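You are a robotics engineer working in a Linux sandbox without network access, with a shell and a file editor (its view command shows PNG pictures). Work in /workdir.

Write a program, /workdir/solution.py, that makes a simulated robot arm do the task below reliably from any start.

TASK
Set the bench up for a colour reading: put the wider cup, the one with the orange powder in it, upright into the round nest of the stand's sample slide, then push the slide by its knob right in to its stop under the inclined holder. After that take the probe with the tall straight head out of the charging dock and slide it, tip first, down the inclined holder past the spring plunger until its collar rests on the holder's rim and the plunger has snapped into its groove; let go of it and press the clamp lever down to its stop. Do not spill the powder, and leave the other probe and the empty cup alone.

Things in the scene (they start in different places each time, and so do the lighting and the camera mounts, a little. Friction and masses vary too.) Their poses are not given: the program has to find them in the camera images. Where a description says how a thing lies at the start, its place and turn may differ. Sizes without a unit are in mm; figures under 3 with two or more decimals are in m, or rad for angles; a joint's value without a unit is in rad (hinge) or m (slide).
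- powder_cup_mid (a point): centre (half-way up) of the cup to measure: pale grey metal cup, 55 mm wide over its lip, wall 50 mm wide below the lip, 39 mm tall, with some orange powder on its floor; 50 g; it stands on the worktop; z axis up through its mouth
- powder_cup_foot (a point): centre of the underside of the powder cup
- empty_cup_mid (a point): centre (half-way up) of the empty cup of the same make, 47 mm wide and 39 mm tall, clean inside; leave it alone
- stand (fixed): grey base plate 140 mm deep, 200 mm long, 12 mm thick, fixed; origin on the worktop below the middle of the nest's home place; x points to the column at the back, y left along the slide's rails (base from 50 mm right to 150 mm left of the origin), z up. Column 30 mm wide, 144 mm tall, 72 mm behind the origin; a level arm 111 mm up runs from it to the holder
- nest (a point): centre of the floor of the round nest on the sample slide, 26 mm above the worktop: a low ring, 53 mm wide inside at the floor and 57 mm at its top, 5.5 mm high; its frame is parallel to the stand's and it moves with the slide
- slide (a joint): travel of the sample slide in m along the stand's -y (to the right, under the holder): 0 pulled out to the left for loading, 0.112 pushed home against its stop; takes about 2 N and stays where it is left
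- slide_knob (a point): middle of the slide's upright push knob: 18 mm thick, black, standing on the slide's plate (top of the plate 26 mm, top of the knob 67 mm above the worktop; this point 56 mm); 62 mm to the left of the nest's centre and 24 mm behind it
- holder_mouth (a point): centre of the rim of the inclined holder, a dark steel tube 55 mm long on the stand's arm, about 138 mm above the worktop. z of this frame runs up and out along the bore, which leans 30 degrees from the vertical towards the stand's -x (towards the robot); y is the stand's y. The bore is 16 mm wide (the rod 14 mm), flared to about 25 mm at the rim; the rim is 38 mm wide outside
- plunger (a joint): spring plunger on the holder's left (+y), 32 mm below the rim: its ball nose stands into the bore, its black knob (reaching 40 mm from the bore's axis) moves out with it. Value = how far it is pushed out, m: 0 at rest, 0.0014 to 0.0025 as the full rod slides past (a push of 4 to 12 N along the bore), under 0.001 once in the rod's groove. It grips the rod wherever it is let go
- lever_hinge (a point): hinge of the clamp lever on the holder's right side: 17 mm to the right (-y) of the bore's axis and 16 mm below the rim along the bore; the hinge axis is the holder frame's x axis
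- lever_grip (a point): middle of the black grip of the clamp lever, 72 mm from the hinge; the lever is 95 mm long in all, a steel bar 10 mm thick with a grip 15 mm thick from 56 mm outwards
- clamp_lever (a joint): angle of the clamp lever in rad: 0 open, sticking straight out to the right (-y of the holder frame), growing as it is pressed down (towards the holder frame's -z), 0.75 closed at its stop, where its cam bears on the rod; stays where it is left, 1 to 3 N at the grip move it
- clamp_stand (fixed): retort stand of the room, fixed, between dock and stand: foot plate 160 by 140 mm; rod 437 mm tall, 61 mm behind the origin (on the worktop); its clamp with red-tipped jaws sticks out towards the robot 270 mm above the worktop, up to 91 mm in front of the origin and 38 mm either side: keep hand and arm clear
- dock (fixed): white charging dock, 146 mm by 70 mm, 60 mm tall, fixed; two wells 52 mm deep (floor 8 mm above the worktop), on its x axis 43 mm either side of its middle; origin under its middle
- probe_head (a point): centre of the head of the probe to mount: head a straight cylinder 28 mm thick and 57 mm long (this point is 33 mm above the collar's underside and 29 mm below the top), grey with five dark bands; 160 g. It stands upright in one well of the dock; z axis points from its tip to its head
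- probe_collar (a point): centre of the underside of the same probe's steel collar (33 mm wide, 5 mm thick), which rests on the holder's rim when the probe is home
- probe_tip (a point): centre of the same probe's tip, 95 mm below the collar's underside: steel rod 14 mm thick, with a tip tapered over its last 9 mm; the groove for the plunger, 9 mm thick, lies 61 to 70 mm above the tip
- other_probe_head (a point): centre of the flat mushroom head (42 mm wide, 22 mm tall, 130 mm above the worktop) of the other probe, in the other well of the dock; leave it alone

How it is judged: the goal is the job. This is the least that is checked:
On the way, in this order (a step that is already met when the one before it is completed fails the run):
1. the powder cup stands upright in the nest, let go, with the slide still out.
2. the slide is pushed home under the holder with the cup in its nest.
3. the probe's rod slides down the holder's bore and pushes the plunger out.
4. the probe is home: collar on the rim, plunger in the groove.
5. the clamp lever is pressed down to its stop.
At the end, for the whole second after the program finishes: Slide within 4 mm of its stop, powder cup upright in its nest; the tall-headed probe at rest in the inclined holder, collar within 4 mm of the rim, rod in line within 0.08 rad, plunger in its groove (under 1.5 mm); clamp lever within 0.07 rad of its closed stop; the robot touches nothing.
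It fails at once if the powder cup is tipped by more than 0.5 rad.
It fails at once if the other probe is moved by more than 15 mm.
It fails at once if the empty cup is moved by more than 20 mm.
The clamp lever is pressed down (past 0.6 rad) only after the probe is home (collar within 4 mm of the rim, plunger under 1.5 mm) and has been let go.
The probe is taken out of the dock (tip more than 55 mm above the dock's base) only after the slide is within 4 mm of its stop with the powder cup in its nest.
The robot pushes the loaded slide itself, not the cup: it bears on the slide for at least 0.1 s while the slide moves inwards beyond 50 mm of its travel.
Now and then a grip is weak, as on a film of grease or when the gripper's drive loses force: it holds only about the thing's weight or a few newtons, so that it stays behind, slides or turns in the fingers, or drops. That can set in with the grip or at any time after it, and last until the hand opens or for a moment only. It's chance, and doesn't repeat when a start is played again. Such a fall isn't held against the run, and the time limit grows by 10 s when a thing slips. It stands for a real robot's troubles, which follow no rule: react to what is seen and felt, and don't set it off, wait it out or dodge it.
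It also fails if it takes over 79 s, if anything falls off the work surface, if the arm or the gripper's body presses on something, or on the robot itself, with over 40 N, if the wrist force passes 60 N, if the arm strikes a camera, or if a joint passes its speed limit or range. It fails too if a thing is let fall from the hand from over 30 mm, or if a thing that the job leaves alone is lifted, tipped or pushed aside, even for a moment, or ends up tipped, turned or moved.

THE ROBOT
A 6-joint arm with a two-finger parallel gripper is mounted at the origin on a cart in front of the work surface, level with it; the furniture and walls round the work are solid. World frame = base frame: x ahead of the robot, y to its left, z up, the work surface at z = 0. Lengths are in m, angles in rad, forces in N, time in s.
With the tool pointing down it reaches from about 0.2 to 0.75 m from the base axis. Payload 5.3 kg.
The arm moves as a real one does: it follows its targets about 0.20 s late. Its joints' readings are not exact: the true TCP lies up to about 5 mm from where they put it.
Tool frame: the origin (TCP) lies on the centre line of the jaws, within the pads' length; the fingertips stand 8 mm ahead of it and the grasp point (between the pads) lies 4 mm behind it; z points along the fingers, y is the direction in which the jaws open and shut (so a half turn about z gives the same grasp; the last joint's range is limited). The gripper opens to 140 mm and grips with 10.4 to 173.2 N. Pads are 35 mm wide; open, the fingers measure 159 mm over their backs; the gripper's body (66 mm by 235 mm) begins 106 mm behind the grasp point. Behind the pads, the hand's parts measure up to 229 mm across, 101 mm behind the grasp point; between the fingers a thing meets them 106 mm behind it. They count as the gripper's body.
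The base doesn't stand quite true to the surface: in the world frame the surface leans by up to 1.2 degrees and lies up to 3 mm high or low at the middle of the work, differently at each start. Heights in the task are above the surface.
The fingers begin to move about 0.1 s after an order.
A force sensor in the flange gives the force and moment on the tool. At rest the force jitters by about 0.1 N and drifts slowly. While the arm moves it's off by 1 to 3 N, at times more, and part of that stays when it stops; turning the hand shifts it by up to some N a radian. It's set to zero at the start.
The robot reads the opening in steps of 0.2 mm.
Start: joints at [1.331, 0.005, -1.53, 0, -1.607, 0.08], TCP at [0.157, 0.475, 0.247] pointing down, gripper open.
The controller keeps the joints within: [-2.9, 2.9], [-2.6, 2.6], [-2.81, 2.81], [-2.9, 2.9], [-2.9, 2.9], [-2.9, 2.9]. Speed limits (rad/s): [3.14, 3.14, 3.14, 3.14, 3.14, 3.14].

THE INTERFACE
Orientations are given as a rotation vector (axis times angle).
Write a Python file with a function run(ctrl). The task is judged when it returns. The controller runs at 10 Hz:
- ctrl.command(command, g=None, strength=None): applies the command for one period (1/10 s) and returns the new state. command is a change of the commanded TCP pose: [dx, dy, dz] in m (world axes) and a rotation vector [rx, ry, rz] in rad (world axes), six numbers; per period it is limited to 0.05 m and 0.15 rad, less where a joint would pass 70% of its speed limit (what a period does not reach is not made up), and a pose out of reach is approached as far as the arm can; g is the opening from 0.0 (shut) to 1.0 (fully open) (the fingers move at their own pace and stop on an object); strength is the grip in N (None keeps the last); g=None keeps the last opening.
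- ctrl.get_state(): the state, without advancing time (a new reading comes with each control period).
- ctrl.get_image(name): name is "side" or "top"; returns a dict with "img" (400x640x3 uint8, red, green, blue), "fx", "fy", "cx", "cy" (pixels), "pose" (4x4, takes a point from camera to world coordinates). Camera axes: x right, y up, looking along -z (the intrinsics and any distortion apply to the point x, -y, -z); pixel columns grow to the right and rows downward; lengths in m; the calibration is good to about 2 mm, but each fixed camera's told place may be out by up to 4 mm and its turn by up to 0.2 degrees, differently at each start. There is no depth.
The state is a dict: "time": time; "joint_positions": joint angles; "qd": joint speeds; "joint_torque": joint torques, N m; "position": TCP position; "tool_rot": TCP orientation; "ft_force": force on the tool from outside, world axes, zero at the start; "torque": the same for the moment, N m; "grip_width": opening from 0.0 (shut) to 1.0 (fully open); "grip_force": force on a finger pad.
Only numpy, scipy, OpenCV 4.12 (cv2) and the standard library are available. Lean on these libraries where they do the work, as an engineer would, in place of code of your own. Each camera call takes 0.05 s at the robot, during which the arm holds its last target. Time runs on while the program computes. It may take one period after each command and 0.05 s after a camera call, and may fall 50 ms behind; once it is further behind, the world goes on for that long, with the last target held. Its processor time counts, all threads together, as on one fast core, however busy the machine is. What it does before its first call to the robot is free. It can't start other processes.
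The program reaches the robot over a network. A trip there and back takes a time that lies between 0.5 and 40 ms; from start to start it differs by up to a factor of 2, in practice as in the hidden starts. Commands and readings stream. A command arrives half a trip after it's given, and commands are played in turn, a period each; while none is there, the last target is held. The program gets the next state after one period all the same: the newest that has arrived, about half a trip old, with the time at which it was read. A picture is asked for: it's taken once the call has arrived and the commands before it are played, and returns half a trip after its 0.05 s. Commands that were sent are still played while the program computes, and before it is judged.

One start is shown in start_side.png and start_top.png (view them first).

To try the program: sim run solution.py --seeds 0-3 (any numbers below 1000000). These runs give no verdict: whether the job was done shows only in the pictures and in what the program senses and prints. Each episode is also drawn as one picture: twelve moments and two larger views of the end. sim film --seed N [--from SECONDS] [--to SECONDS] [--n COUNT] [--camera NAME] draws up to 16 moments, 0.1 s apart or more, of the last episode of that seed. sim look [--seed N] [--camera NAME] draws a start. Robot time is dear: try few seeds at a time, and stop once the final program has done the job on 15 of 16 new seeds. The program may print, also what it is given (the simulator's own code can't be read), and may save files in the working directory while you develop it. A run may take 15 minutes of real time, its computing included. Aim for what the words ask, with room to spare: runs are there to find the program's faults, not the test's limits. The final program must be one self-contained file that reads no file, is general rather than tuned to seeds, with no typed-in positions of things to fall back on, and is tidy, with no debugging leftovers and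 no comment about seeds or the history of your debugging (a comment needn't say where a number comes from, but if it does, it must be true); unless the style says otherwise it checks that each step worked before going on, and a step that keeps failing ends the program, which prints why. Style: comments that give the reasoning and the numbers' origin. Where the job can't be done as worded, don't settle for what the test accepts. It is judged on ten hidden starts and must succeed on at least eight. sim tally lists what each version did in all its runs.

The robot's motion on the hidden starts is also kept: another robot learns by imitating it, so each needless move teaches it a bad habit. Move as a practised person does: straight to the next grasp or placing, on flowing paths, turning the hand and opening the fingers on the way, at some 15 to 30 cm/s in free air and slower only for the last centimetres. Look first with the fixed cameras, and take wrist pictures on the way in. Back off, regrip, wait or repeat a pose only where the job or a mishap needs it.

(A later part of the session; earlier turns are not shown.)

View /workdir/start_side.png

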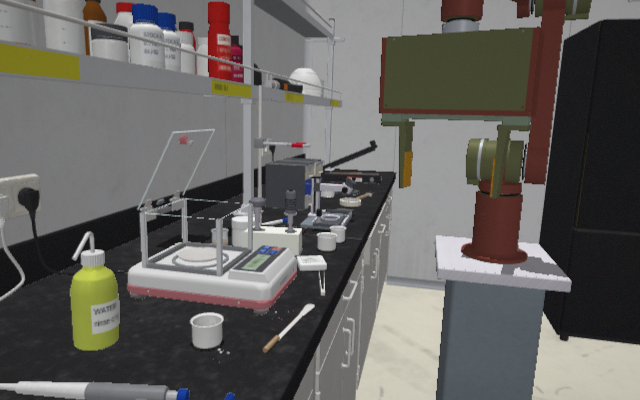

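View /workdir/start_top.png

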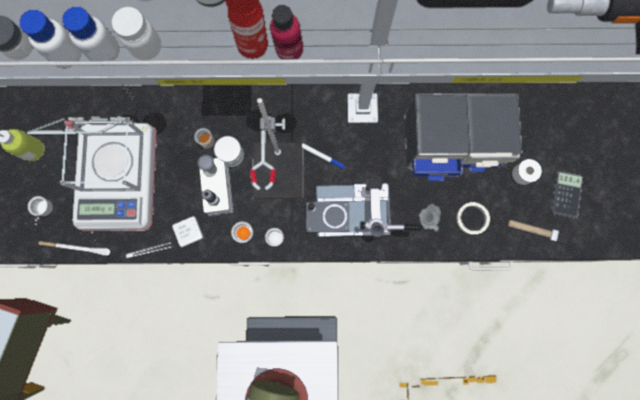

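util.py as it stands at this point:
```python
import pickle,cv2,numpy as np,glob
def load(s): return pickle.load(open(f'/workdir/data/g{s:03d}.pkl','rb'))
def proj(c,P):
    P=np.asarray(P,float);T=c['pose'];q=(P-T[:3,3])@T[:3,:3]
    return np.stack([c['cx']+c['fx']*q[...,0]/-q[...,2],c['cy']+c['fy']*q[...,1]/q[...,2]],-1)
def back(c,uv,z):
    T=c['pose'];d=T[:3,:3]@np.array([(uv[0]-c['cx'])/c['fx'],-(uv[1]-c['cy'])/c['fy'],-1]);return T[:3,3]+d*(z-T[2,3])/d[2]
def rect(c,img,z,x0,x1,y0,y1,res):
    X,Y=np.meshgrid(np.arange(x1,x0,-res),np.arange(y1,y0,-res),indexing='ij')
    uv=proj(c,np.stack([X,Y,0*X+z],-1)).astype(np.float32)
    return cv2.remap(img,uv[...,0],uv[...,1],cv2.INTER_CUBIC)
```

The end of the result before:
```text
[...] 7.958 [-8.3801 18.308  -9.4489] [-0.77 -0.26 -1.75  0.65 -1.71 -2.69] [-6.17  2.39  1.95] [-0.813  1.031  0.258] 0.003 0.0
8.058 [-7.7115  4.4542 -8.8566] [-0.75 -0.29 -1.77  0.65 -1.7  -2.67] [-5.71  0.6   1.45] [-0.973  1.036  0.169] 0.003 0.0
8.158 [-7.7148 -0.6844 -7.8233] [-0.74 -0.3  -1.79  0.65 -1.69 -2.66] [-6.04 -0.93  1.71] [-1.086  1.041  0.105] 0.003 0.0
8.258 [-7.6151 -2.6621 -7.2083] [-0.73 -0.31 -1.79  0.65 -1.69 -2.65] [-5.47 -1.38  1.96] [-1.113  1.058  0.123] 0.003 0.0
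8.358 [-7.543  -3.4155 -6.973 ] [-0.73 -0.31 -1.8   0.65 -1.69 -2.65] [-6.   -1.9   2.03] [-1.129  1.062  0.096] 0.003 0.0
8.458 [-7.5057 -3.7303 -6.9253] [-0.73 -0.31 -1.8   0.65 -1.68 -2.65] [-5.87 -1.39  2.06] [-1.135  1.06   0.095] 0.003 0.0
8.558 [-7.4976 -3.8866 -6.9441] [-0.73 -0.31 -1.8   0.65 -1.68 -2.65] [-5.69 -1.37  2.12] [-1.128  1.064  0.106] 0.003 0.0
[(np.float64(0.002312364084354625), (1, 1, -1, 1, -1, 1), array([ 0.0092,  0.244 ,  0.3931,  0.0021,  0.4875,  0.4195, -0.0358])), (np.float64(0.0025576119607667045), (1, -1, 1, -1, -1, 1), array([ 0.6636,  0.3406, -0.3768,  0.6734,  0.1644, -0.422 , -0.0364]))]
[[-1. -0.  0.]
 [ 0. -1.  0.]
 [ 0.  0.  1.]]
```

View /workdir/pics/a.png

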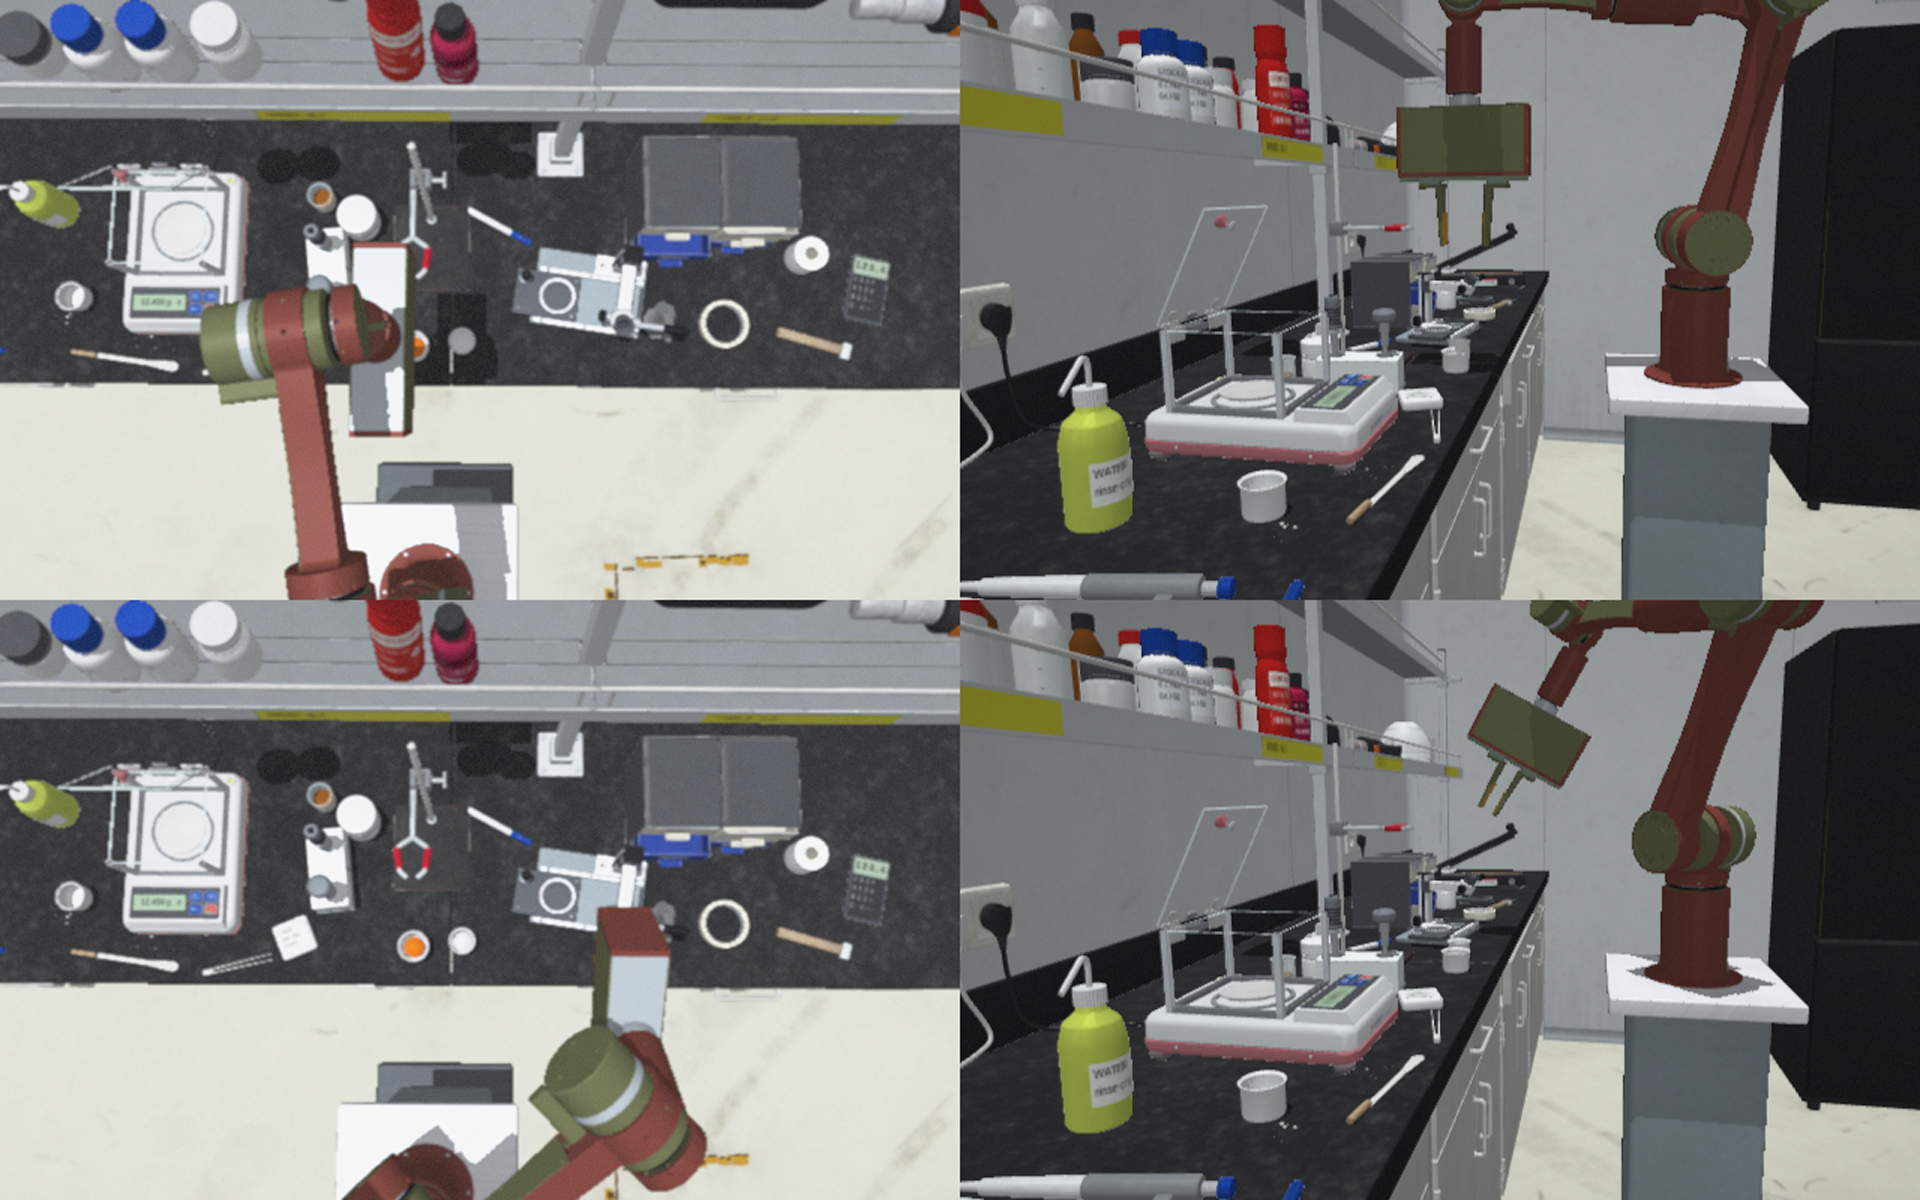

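```bash
cd /workdir; cat > arm.py <<'E'
import numpy as np,pickle
from scipy.spatial.transform import Rotation as Ro
from scipy.optimize import least_squares
L,_=pickle.load(open('/workdir/kin.pkl','rb'))
def Rs(q):
    R=np.eye(3);o=[R]
    for ax,qi,g in zip('zyyzyz',q,(1,1,-1,1,-1,1)):
        R=R@Ro.from_euler(ax,qi*g).as_matrix();o.append(R)
    return o
def row(q):
    r=Rs(q);return np.hstack([r[0][:,2:],r[1][:,:2],r[2][:,[0,2]],r[3][:,[0,1,2]],r[4][:,:2],r[5][:,[0,2]]])
A=np.vstack([row(s['joint_positions']) for c,s in L]);b=np.concatenate([s['position'] for c,s in L])
P,res,*_=np.linalg.lstsq(A,b,rcond=None)
def fk(q): return row(q)@P,Rs(q)[6]@np.diag([-1,-1,1])
def ik(p,R,q0):
    r=least_squares(lambda q:np.r_[fk(q)[0]-p,Ro.from_matrix(fk(q)[1]@R.T).as_rotvec()*.3],q0);return r.x,r.cost
def ori(yaw,t): return Ro.from_euler('ZYX',[yaw,-t,np.pi]).as_matrix()
if __name__=='__main__':
    np.set_printoptions(precision=3,suppress=True)
    print(P,res)
    for p,y,t in [((.39,0,.03),0,.42),((.35,0,.1),0,.42),((.39,0,.03),0.6,.42),((.39,0,.03),-0.6,.42),((.39,0,.03),0,.52),((.39,-.1,.03),0,.42),((.42,-.17,.06),0,.42),((.64,.28,.14),0,0),((.64,.28,.3),0,0),((.3,-.28,.27),0,.52),((.3,-.41,.27),0.15,.52),((.36,-.28,.17),-.15,.52),((.4,-.5,.1),0,.2)]:
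        print(p,y,t,*ik(np.array(p),ori(y,t),[0,0,-1.8,0,-1.3,0]))
E
python3 arm.py
python3 - <<'E'
from util import *
st=pickle.load(open('st.pkl','rb'))
ims=[];im2=[]
for s in range(12):
    d=load(s);c=d['side'][0];o,yaw,_,_=st[s]
    u,v=proj(c,[o[0],o[1]-.05,.08]).astype(int)
    ims.append(cv2.resize(c['img'][v-32:v+32,u-36:u+36],None,fx=6,fy=6,interpolation=cv2.INTER_CUBIC))
    c=d['top'][0];u,v=proj(c,[.55,.2,.1]).astype(int)
    im2.append(cv2.resize(c['img'][v-48:v+48,u-36:u+36],None,fx=5,fy=5,interpolation=cv2.INTER_CUBIC))
for n,I in(('a',ims),('b',im2)):cv2.imwrite(f'pics/{n}.png',np.vstack([np.hstack(I[i:i+4]) for i in range(0,12,4)])[...,::-1])
E
```

View /workdir/pics/a.png

View /workdir/pics/b.png

```text
[ 0.252 -0.     0.007  0.     0.398 -0.     0.007  0.497  0.    -0.055
  0.     0.421] []
(0.39, 0, 0.03) 0 0.42 [ 0.183 -0.723 -2.582 -0.097 -0.872  0.23 ] 1.995345217532076e-17
(0.35, 0, 0.1) 0 0.42 [ 0.225 -0.948 -2.529 -0.1   -1.152  0.247] 4.70649702857327e-24
(0.39, 0, 0.03) 0.6 0.42 [-0.236 -0.522 -2.428  0.373 -0.978 -1.006] 2.226592683510674e-21
(0.39, 0, 0.03) -0.6 0.42 [ 0.502 -0.522 -2.516 -0.448 -0.997  1.32 ] 1.0289126445480659e-25
(0.39, 0, 0.03) 0 0.52 [ 0.22  -0.888 -2.693 -0.147 -0.832  0.291] 4.751821806616381e-27
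(0.39, -0.1, 0.03) 0 0.42 [-0.264 -0.628 -2.51   0.141 -0.857 -0.335] 2.192893863858746e-29
(0.42, -0.17, 0.06) 0 0.42 [-0.472 -0.44  -2.328  0.241 -0.889 -0.59 ] 2.4453860384621732e-24
(0.64, 0.28, 0.14) 0 0 [ 0.47   0.533 -1.106 -0.    -1.503  0.47 ] 6.767901120584235e-25
(0.64, 0.28, 0.3) 0 0 [ 0.47   0.588 -0.702 -0.    -1.852  0.47 ] 1.4832531979945722e-18
(0.3, -0.28, 0.27) 0 0.52 [-1.141 -0.536 -1.974  0.471 -1.481 -1.13 ] 8.293650218532286e-21
(0.3, -0.41, 0.27) 0.15 0.52 [-1.29  -0.12  -1.659  0.515 -1.533 -1.441] 4.132773096371008e-16
(0.36, -0.28, 0.17) -0.15 0.52 [-0.895 -0.538 -2.185  0.382 -1.126 -0.846] 1.657340335677883e-24
(0.4, -0.5, 0.1) 0 0.2 [-0.94   0.277 -1.522  0.171 -1.227 -0.989] 1.2406262012383647e-18
```

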